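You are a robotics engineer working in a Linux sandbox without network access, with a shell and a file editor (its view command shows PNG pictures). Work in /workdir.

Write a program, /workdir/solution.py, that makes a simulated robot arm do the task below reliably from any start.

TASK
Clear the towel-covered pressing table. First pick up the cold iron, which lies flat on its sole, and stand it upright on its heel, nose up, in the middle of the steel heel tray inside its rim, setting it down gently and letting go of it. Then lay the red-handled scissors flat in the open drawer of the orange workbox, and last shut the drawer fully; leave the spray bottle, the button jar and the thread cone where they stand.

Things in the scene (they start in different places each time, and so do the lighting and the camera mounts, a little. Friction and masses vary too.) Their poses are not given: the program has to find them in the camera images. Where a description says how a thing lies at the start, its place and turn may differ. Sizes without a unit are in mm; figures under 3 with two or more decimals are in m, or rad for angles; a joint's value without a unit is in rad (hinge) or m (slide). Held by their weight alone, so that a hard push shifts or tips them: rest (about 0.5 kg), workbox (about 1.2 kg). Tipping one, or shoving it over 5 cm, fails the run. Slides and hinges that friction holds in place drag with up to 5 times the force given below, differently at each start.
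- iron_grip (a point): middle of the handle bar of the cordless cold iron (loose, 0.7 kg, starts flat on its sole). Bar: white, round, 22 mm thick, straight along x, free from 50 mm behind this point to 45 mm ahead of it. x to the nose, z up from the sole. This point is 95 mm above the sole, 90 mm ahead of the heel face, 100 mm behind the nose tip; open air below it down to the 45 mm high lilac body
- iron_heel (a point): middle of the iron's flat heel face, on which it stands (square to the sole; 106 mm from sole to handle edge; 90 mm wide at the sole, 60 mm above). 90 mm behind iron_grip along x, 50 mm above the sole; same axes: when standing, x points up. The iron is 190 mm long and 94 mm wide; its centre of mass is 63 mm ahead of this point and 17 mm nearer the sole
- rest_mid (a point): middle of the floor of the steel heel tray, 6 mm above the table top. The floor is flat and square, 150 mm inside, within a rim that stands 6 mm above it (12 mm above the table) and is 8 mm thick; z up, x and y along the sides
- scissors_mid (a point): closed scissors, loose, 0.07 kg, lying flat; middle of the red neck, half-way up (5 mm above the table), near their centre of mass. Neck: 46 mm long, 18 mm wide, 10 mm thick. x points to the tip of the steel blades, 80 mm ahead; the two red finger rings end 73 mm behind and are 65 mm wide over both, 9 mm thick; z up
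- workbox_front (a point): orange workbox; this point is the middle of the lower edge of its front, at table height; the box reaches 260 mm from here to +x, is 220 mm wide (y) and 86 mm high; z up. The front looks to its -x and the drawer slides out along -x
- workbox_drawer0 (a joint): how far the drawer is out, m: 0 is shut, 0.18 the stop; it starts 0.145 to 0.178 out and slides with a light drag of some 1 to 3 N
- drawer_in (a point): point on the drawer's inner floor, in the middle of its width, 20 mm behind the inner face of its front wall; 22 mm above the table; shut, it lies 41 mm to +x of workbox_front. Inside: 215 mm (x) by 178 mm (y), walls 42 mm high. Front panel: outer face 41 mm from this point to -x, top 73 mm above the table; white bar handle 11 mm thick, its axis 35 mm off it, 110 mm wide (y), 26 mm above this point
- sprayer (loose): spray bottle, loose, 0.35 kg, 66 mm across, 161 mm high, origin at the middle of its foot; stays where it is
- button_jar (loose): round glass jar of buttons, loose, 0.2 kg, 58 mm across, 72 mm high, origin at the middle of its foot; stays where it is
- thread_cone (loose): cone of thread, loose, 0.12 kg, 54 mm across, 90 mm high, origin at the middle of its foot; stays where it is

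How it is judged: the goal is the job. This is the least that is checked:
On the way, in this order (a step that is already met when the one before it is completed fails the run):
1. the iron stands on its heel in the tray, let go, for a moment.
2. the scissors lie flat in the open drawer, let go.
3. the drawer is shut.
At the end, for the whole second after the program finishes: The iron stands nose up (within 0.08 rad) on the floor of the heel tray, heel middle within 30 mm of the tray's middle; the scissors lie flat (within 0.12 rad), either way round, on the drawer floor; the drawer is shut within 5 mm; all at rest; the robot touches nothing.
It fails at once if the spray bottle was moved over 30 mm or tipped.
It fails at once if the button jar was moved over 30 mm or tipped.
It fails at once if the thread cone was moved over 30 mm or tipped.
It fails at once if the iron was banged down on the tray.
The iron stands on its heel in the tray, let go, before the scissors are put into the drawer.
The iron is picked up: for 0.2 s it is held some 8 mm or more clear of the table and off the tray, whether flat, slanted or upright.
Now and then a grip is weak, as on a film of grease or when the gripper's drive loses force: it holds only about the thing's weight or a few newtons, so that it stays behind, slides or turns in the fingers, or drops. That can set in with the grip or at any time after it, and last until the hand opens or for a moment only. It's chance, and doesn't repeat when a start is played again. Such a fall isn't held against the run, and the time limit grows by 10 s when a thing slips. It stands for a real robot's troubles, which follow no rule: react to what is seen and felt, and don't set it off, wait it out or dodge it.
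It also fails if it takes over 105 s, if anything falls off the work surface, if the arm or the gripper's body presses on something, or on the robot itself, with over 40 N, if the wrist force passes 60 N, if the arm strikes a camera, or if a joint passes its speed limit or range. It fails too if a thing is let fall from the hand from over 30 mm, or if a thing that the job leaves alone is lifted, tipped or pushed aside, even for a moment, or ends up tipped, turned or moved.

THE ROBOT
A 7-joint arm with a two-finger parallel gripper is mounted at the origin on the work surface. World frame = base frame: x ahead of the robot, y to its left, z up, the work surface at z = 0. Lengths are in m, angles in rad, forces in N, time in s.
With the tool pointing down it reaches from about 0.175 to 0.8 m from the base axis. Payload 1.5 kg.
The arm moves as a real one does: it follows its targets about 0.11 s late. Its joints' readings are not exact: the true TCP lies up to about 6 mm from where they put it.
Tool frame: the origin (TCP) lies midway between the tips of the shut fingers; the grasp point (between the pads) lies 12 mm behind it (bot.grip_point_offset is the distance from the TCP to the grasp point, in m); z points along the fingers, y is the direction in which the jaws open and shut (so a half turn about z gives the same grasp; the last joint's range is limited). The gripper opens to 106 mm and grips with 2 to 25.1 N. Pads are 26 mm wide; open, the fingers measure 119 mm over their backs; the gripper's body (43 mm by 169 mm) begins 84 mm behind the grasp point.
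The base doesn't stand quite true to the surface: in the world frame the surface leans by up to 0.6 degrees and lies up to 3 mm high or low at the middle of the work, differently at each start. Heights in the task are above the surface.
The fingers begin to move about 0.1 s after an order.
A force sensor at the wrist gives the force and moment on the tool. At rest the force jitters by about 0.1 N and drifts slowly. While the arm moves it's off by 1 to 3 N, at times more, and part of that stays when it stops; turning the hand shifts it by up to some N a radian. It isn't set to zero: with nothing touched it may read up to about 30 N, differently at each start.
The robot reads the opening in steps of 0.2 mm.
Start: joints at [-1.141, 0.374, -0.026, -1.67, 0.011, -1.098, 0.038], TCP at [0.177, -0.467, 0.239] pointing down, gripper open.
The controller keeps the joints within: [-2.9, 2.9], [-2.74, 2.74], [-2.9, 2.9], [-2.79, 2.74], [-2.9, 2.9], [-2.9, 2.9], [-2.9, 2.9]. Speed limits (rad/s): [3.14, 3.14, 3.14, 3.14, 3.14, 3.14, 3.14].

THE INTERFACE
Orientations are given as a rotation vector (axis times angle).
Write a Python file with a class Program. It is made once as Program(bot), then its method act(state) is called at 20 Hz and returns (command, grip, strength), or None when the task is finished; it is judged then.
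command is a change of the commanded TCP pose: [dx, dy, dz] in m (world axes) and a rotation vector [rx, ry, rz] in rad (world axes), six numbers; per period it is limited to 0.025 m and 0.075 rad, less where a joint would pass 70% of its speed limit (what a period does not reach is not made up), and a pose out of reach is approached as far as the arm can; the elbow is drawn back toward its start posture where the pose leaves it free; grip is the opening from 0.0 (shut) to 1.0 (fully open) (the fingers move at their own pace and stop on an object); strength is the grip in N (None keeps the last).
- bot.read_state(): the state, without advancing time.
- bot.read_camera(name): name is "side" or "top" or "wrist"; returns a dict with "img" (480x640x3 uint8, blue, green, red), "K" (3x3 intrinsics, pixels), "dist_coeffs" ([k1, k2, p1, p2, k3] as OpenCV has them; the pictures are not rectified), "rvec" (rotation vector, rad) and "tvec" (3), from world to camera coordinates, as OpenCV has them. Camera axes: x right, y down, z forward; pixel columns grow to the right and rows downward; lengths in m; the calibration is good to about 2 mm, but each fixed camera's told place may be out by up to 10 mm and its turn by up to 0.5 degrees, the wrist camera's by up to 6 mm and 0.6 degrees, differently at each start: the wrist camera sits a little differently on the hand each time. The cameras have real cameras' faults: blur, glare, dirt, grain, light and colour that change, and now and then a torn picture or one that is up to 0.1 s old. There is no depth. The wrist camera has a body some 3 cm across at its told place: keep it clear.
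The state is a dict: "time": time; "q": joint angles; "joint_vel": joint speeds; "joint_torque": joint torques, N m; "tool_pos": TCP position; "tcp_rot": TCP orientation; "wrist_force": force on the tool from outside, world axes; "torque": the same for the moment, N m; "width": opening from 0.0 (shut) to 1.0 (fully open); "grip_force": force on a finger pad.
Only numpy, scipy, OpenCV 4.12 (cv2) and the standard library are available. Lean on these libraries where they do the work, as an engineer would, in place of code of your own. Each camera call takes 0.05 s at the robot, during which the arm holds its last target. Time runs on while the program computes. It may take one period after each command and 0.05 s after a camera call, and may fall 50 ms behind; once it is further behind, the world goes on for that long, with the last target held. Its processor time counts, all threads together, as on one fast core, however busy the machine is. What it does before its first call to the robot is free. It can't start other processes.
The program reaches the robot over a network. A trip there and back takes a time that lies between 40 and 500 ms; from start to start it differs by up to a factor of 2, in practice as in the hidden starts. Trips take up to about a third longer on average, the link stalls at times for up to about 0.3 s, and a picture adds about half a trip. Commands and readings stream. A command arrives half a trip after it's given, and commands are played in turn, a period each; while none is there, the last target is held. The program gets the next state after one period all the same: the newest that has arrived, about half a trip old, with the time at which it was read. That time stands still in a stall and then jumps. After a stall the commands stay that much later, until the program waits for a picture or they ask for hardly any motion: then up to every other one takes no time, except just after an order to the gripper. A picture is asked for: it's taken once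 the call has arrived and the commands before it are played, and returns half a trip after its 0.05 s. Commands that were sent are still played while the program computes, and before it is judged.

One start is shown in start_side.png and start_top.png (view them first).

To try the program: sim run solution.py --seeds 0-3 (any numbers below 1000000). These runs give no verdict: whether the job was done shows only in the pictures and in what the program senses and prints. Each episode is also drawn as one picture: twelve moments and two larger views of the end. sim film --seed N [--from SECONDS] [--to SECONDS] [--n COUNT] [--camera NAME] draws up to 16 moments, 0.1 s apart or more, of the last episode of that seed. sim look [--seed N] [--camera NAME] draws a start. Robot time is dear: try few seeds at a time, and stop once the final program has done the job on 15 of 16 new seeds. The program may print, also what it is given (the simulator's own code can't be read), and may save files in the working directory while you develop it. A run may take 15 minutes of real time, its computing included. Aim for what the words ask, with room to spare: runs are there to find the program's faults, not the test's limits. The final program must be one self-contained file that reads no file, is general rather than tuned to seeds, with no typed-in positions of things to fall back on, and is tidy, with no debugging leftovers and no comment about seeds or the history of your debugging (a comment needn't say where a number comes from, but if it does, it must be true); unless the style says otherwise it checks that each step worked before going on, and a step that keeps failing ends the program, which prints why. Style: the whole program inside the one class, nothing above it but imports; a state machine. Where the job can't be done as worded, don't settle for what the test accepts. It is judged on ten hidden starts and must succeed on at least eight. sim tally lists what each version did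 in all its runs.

View /workdir/start_side.png

View /workdir/start_top.png

```bash
cd /workdir; ls -la; sim --help; sim run --help; sim film --help; sim look --help; nproc; python3 -V; python3 -c "import scipy,numpy;print(scipy.__version__,numpy.__version__)"; pip list 2>/dev/null
```

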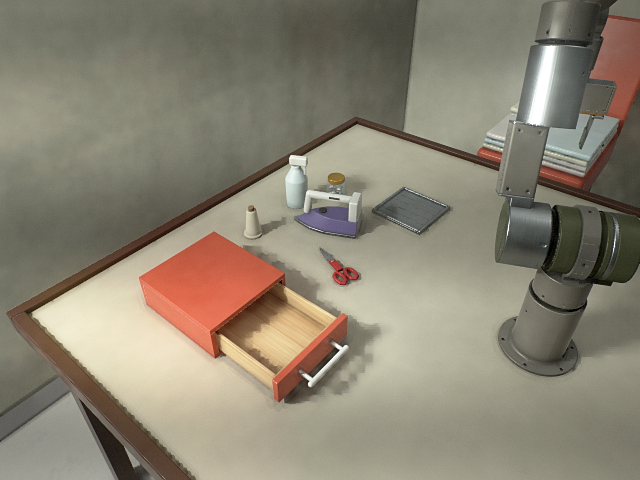

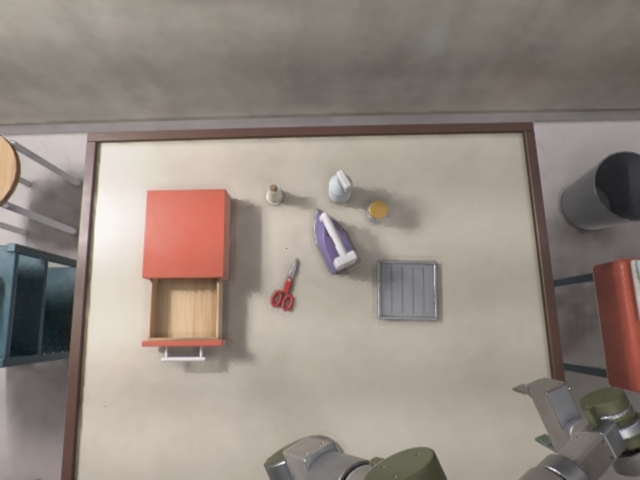

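```text
total 752
drwxr-xr-x  3 agent agent   4096 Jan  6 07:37 .
drwxr-xr-x 23 root  root    4096 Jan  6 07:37 ..
drwxr-xr-x  2 agent agent   4096 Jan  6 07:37 pics
-rw-r--r--  1 agent agent 439341 Jan  1  1970 start_side.png
-rw-r--r--  1 agent agent 312388 Jan  1  1970 start_top.png
usage: sim [-h] {run,look,film,tally} ...

positional arguments:
  {run,look,film,tally}

options:
  -h, --help            show this help message and exit
usage: sim run [-h] [--seeds SEEDS] [--film] program

positional arguments:
  program

options:
  -h, --help     show this help message and exit
  --seeds SEEDS
  --film
usage: sim film [-h] [--seed SEED] [--from START] [--to STOP] [--n N]
                [--camera CAMERA]

options:
  -h, --help       show this help message and exit
  --seed SEED
  --from START
  --to STOP
  --n N
  --camera CAMERA
usage: sim look [-h] [--seed SEED] [--camera CAMERA]

options:
  -h, --help       show this help message and exit
  --seed SEED
  --camera CAMERA
4
Python 3.13.15
1.16.1 2.3.5
```

```bash
cd /workdir; for s in 0 1 2 3 4 5 6 7; do sim look --seed $s --camera top; done; sim look --seed 0 --camera wrist; sim look --seed 1; ls pics; python3 -c "import cv2;print(cv2.__version__)"; python3 -c "import matplotlib"
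```

```text
picture: /workdir/pics/look_1.png
picture: /workdir/pics/look_2.png
picture: /workdir/pics/look_3.png
picture: /workdir/pics/look_4.png
picture: /workdir/pics/look_5.png
picture: /workdir/pics/look_6.png
picture: /workdir/pics/look_7.png
picture: /workdir/pics/look_8.png
picture: /workdir/pics/look_9.png
picture: /workdir/pics/look_10.png
look_1.png
look_10.png
look_2.png
look_3.png
look_4.png
look_5.png
look_6.png
look_7.png
look_8.png
look_9.png
4.12.0
Traceback (most recent call last):
  File "<string>", line 1, in <module>
    import matplotlib
ModuleNotFoundError: No module named 'matplotlib'
```

```bash
cd /workdir; python3 -c "
import cv2,numpy as np
ims=[cv2.imread(f'pics/look_{i}.png') for i in range(1,11)]
print([i.shape for i in ims])
ims=[cv2.resize(i,(640,480)) for i in ims[:9]]
cv2.imwrite('m.png',np.vstack([np.hstack(ims[i:i+3]) for i in (0,3,6)]))"
```

View /workdir/m.png

```text
[(480, 640, 3), (480, 640, 3), (480, 640, 3), (480, 640, 3), (480, 640, 3), (480, 640, 3), (480, 640, 3), (480, 640, 3), (480, 640, 3), (480, 640, 3)]
```

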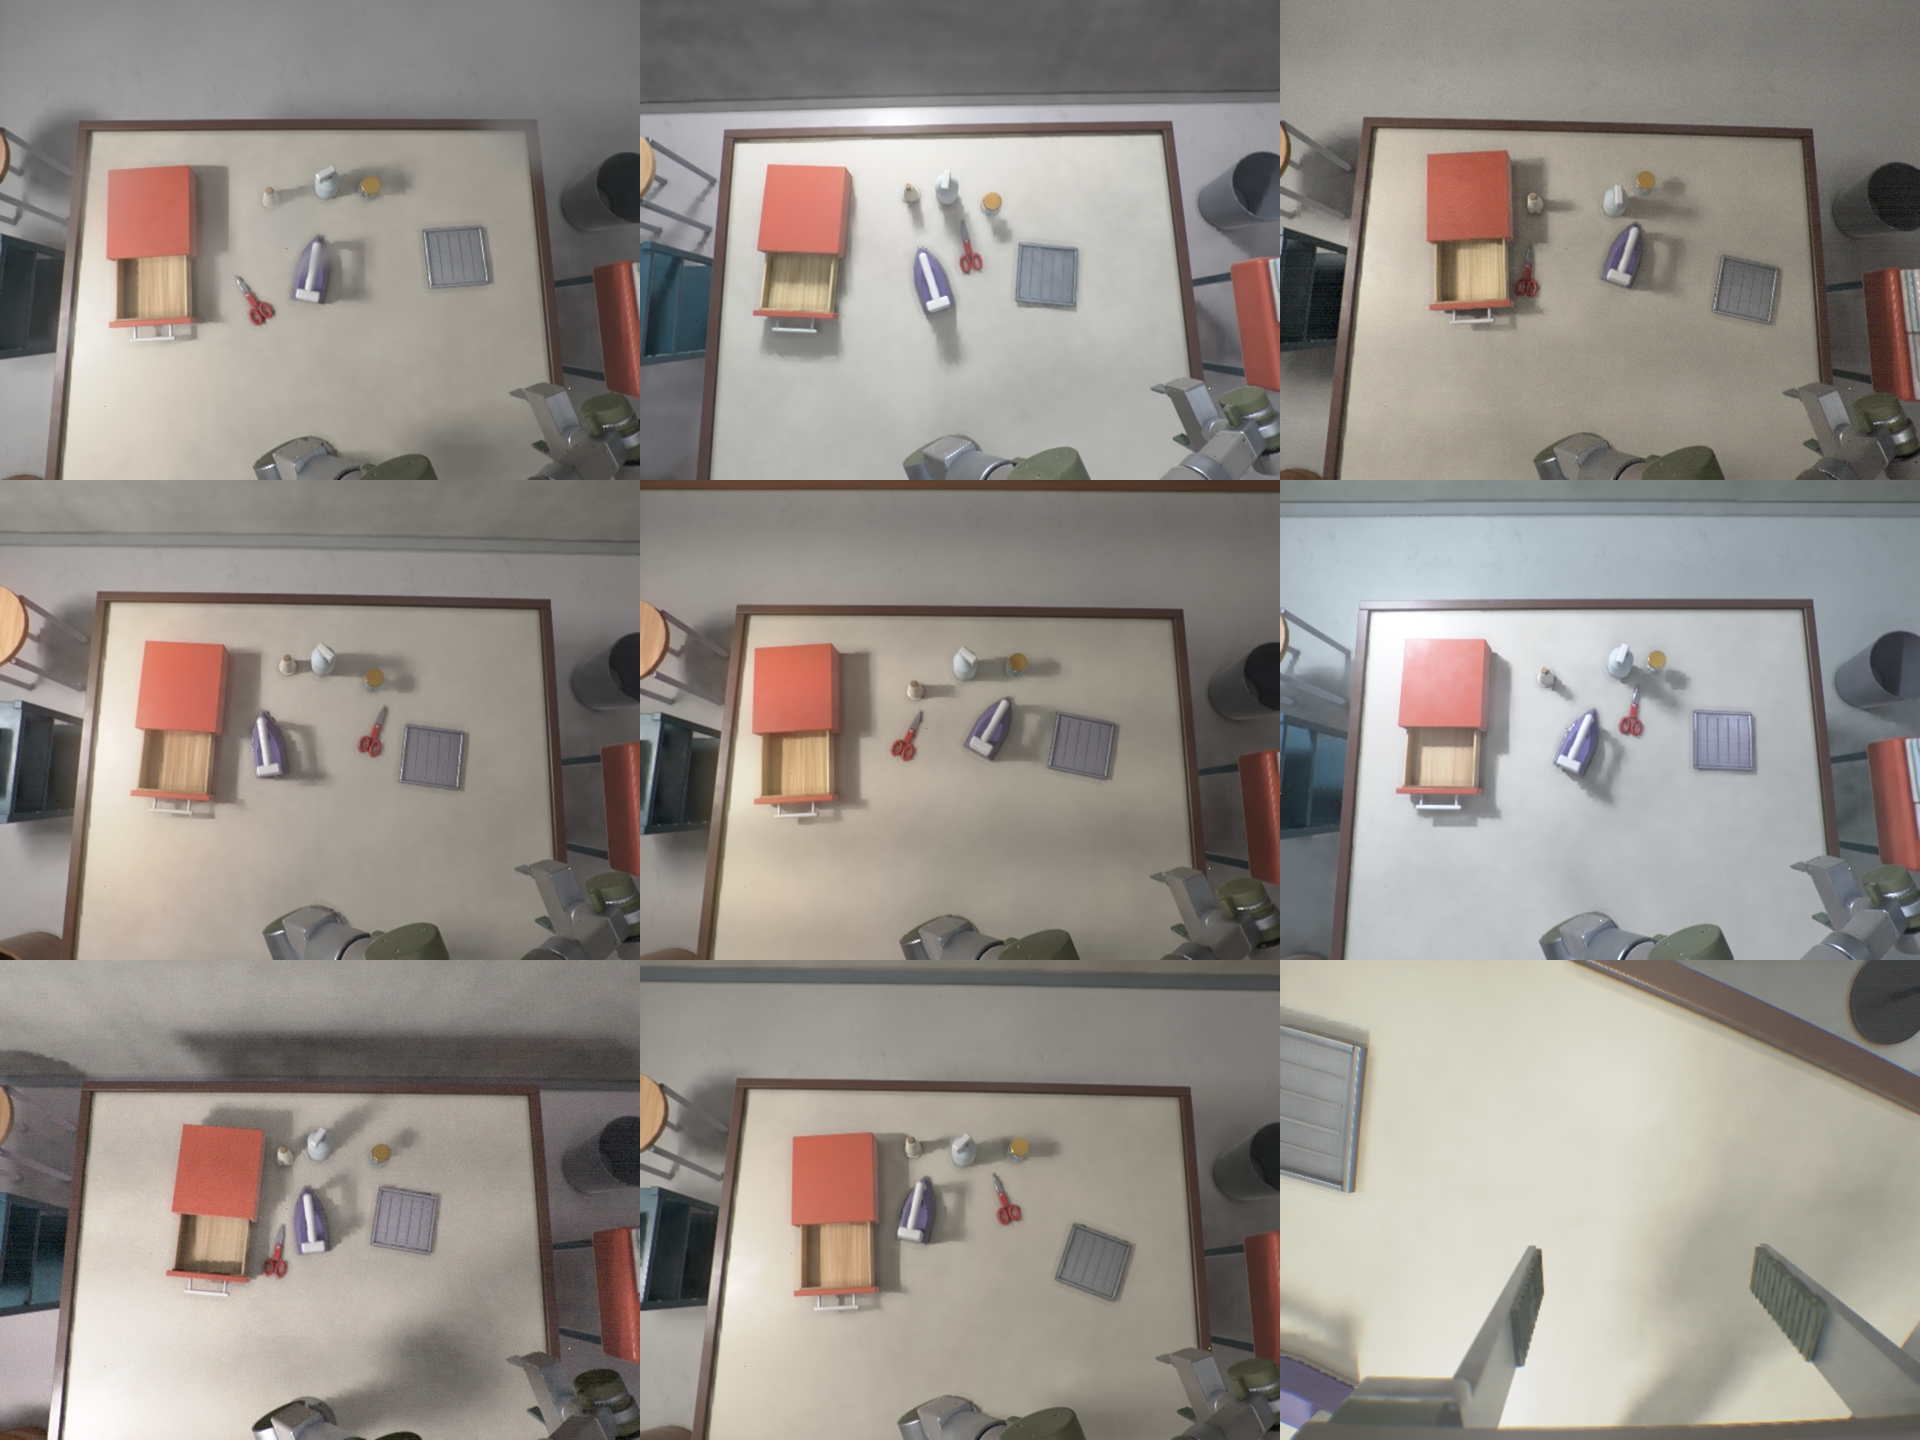

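```bash
cd /workdir; mkdir -p data; cat > probe.py <<'E'
import numpy as np, pickle, time
from scipy.spatial.transform import Rotation as Rot
class Program:
    def __init__(s,bot):
        s.bot=bot; s.log=[]; s.pics=[]; s.g=None; s.grip=1.0
        print([a for a in dir(bot) if not a.startswith('_')], bot.grip_point_offset)
    def act(s,st):
        s.st=st
        if s.g is None:
            print(st); s.p=np.array(st['tool_pos']); s.R=Rot.from_rotvec(st['tcp_rot']); s.g=s.run()
        c=next(s.g,None)
        s.log.append((dict(st),s.p.copy(),s.R.as_rotvec()))
        if c is None:
            pickle.dump((s.log,s.pics),open(f'data/probe_{int(time.time()*1000)}.pkl','wb')); return None
        return c,s.grip,20
    def move(s,p,R,v=.25,w=.8):
        p=np.array(p);p0=s.p.copy();R0=s.R;rv=(R*R0.inv()).as_rotvec()
        n=int(max(np.linalg.norm(p-p0)/v,np.linalg.norm(rv)/w,.3)*30)
        for i in range(1,n+1):
            u=i/n;u=u*u*(3-2*u);pn=p0+(p-p0)*u;Rn=Rot.from_rotvec(rv*u)*R0
            c=np.r_[pn-s.p,(Rn*s.R.inv()).as_rotvec()];s.p=pn;s.R=Rn
            yield c
        for i in range(12): yield np.zeros(6)
        print(s.st['time'],np.round(s.st['q'],2),np.round(s.st['tool_pos']-s.p,4),np.round(s.st['wrist_force'],2),np.round(s.st['torque'],3))
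    def snap(s,*names):
        for n in names:
            t=s.bot.read_state()['time'];c=s.bot.read_camera(n);st=s.bot.read_state();s.pics.append((n,c,st));print(n,t,st['time'])
    def run(s):
        s.snap('top','side','wrist')
        R0=s.R
        D=lambda yaw,tilt=0: Rot.from_euler('z',yaw)*Rot.from_euler('y',tilt)*Rot.from_euler('z',1.207)*R0
        print(R0.as_matrix().round(3))
        s.grip=0.0
        yield from s.move([.25,-.4,.3],D(-.8)); s.snap('wrist')
        s.grip=1.0
        yield from s.move([.4,-.3,.25],D(0)); s.snap('wrist')
        yield from s.move([.42,0,.28],D(0)); s.snap('wrist','top','side')
        yield from s.move([.36,.3,.25],D(0)); s.snap('wrist')
        yield from s.move([.36,.3,.22],D(1.2)); s.snap('wrist')
        yield from s.move([.45,0,.25],D(0,.6)); s.snap('wrist','side')
        yield from s.move([.45,0,.25],D(.5,.6)); s.snap('wrist')
        yield from s.move([.45,-.3,.25],D(-.5,-.9)); s.snap('wrist','side','top')
E
sim run probe.py --seeds 0-1; ls data pics
```

```text
seed 0: ran (24.6 s, 0.05 s of it while the program computed)
  peaks (forces smoothed over 0.04 s; joint_speed as a share of its limit): {'wrist_N': 0.79, 'joint_speed': 0.69}
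  printed:
    ['MotionError', 'grip_point_offset', 'read_camera', 'read_state'] 0.0115
    {'time': 0.0, 'q': array([-1.14059752,  0.3738189 , -0.02517443, -1.67677622,  0.01273339,
           -1.09843336,  0.03782308]), 'joint_vel': array([-0.0036781 , -0.00103696, -0.00319252, -0.00040067, -0.0002688 ,
            0.00230448,  0.00040744]), 'joint_torque': array([-1.71135101e-01, -2.57917020e+01, -1.69533809e+00,  9.23612978e+00,
           -6.53989192e-01,  4.78228435e-02,  5.34367387e-03]), 'tool_pos': array([ 0.17712186, -0.46387671,  0.23600574]), 'tcp_rot': array([-2.58130073,  1.78064012,  0.00790104]), 'wrist_force': array([  4.02447596,   7.64813164, -12.80507595]), 'torque': array([ 0.24651022, -0.01742331,  0.06502852]), 'grip_force': 0.0, 'width': 0.9997357992073976}
    top 0.0 0.1583
    side 0.1583 0.375
    wrist 0.375 0.6
    [[ 0.355 -0.935 -0.001]
     [-0.935 -0.355  0.008]
     [-0.007 -0.002 -1.   ]]
    1.95 [-1.01  0.25  0.05 -1.65 -0.01 -1.24 -0.15] [-0.     -0.0037  0.0026] [  3.8    7.92 -13.08] [ 0.21  -0.001  0.049]
    wrist 1.95 2.175
    4.225 [-0.72  0.33  0.16 -1.69 -0.06 -1.13 -0.55] [ 0.0002 -0.0038  0.0026] [  2.35   7.08 -12.87] [ 0.141 -0.027  0.007]
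    wrist 4.225 4.45
    6.8583 [-0.07  0.14  0.14 -1.85 -0.02 -1.15  0.07] [ 0.0003 -0.0038  0.0025] [  2.02   7.17 -12.93] [ 0.135 -0.038  0.008]
    wrist 6.8583 7.0917
    top 7.0917 7.3083
    side 7.3083 7.5333
    9.925 [ 0.59  0.25  0.18 -1.79 -0.05 -1.1   0.8 ] [ 0.0004 -0.0038  0.0025] [  2.6    6.77 -12.89] [ 0.124 -0.048 -0.005]
    wrist 9.925 10.1917
    12.975 [ 0.63  0.29  0.13 -1.83 -0.05 -1.02 -0.41] [ 0.0001 -0.0037  0.0023] [  2.69   5.25 -12.75] [ 0.115 -0.194 -0.044]
    wrist 12.975 13.2083
    16.2583 [ 0.06  0.67 -0.05 -1.3   0.04 -1.77  0.01] [ 0.0006 -0.0033  0.0026] [  2.55   7.19 -12.07] [ 0.099 -0.593 -0.147]
    wrist 16.2583 16.525
    side 16.525 16.75
    18.25 [ 0.15  0.61  0.04 -1.41 -0.2  -1.69 -0.28] [-0.     -0.004   0.0029] [  1.96   6.15 -12.11] [ 0.352 -0.586 -0.131]
    wrist 18.25 18.5333
    22.3583 [-0.97  0.07  0.45 -2.42 -0.01  0.2  -0.04] [0.0011 0.0055 0.0019] [  3.28   7.74 -13.72] [0.432 0.708 0.242]
    wrist 22.3583 22.7583
    side 22.7583 22.9833
    top 22.9833 23.1833
seed 1: ran (24.8 s)
  peaks (forces smoothed over 0.04 s; joint_speed as a share of its limit): {'wrist_N': 0.87, 'joint_speed': 0.69}
  printed:
    ['MotionError', 'grip_point_offset', 'read_camera', 'read_state'] 0.0115
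    {'time': 0.0, 'q': array([-1.1407227 ,  0.37383185, -0.02530908, -1.67677192,  0.01266781,
           -1.0983765 ,  0.03779699]), 'joint_vel': array([-0.00289034, -0.00050111,  0.00077808,  0.00137891,  0.00070636,
            0.00107438,  0.00086763]), 'joint_torque': array([ 1.57712585e-01, -2.58523301e+01, -1.55975929e+00,  9.22115611e+00,
           -6.25567011e-01,  4.24841787e-02,  5.07762223e-03]), 'tool_pos': array([ 0.1769895 , -0.46393722,  0.23600965]), 'tcp_rot': array([-2.58122366,  1.78095764,  0.00792502]), 'wrist_force': array([ 1.11492207, -7.35315354, -3.30363392]), 'torque': array([ 0.01991486, -0.01143766,  0.01426651]), 'grip_force': 0.0, 'width': 0.9997357992073976}
    top 0.0 0.175
    side 0.175 0.4167
    wrist 0.4167 0.6833
    [[ 0.355 -0.935 -0.001]
     [-0.935 -0.355  0.007]
     [-0.007 -0.002 -1.   ]]
    2.0333 [-1.01  0.25  0.06 -1.65 -0.02 -1.24 -0.15] [ 0.0001 -0.0036  0.0026] [ 1.63 -6.8  -3.16] [ 0.027  0.008 -0.025]
    wrist 2.0333 2.2833
    4.3333 [-0.72  0.33  0.16 -1.69 -0.06 -1.13 -0.54] [ 0.0003 -0.0037  0.0025] [ 1.55 -5.89 -3.53] [ 0.006  0.044 -0.091]
    wrist 4.3333 4.625
    7.0167 [-0.07  0.14  0.14 -1.85 -0.02 -1.15  0.08] [ 0.0004 -0.0038  0.0025] [ 1.91 -5.99 -3.1 ] [-0.003  0.045 -0.09 ]
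    wrist 7.0167 7.2833
    top 7.2833 7.5333
    side 7.5333 7.7833
    10.1667 [ 0.59  0.25  0.19 -1.79 -0.05 -1.1   0.8 ] [ 0.0006 -0.0038  0.0026] [ 1.44 -6.1  -2.98] [-0.009  0.048 -0.096]
    wrist 10.1667 10.45
    13.2417 [ 0.63  0.29  0.14 -1.83 -0.05 -1.02 -0.41] [ 0.0002 -0.0037  0.0023] [ 0.76 -5.53 -3.03] [-0.074  0.027 -0.06 ]
    wrist 13.2417 13.525
    16.575 [ 0.06  0.67 -0.05 -1.3   0.04 -1.77  0.01] [ 0.0007 -0.0032  0.0026] [ 2.02 -5.95 -4.02] [-0.054 -0.31  -0.051]
    wrist 16.575 16.8417
    side 16.8417 17.0833
    18.575 [ 0.15  0.61  0.04 -1.41 -0.2  -1.7  -0.28] [ 0.0003 -0.004   0.003 ] [ 1.54 -5.49 -4.02] [ 0.093 -0.249 -0.073]
    wrist 18.575 18.85
    22.7083 [-0.96  0.07  0.45 -2.42 -0.02  0.2  -0.04] [0.0013 0.0057 0.0019] [ 0.74 -5.99 -2.75] [ 0.298  0.428 -0.063]
    wrist 22.7083 22.9667
    side 22.9667 23.2
    top 23.2 23.4333
seed 0 drawn, picture: /workdir/pics/film_2_0.png
seed 1 drawn, picture: /workdir/pics/film_2_1.png
2 run
data:
probe_1799221155057.pkl
probe_1799221155456.pkl

pics:
film_2_0.png
film_2_1.png
look_1.png
look_10.png
look_2.png
look_3.png
look_4.png
look_5.png
look_6.png
look_7.png
look_8.png
look_9.png
```

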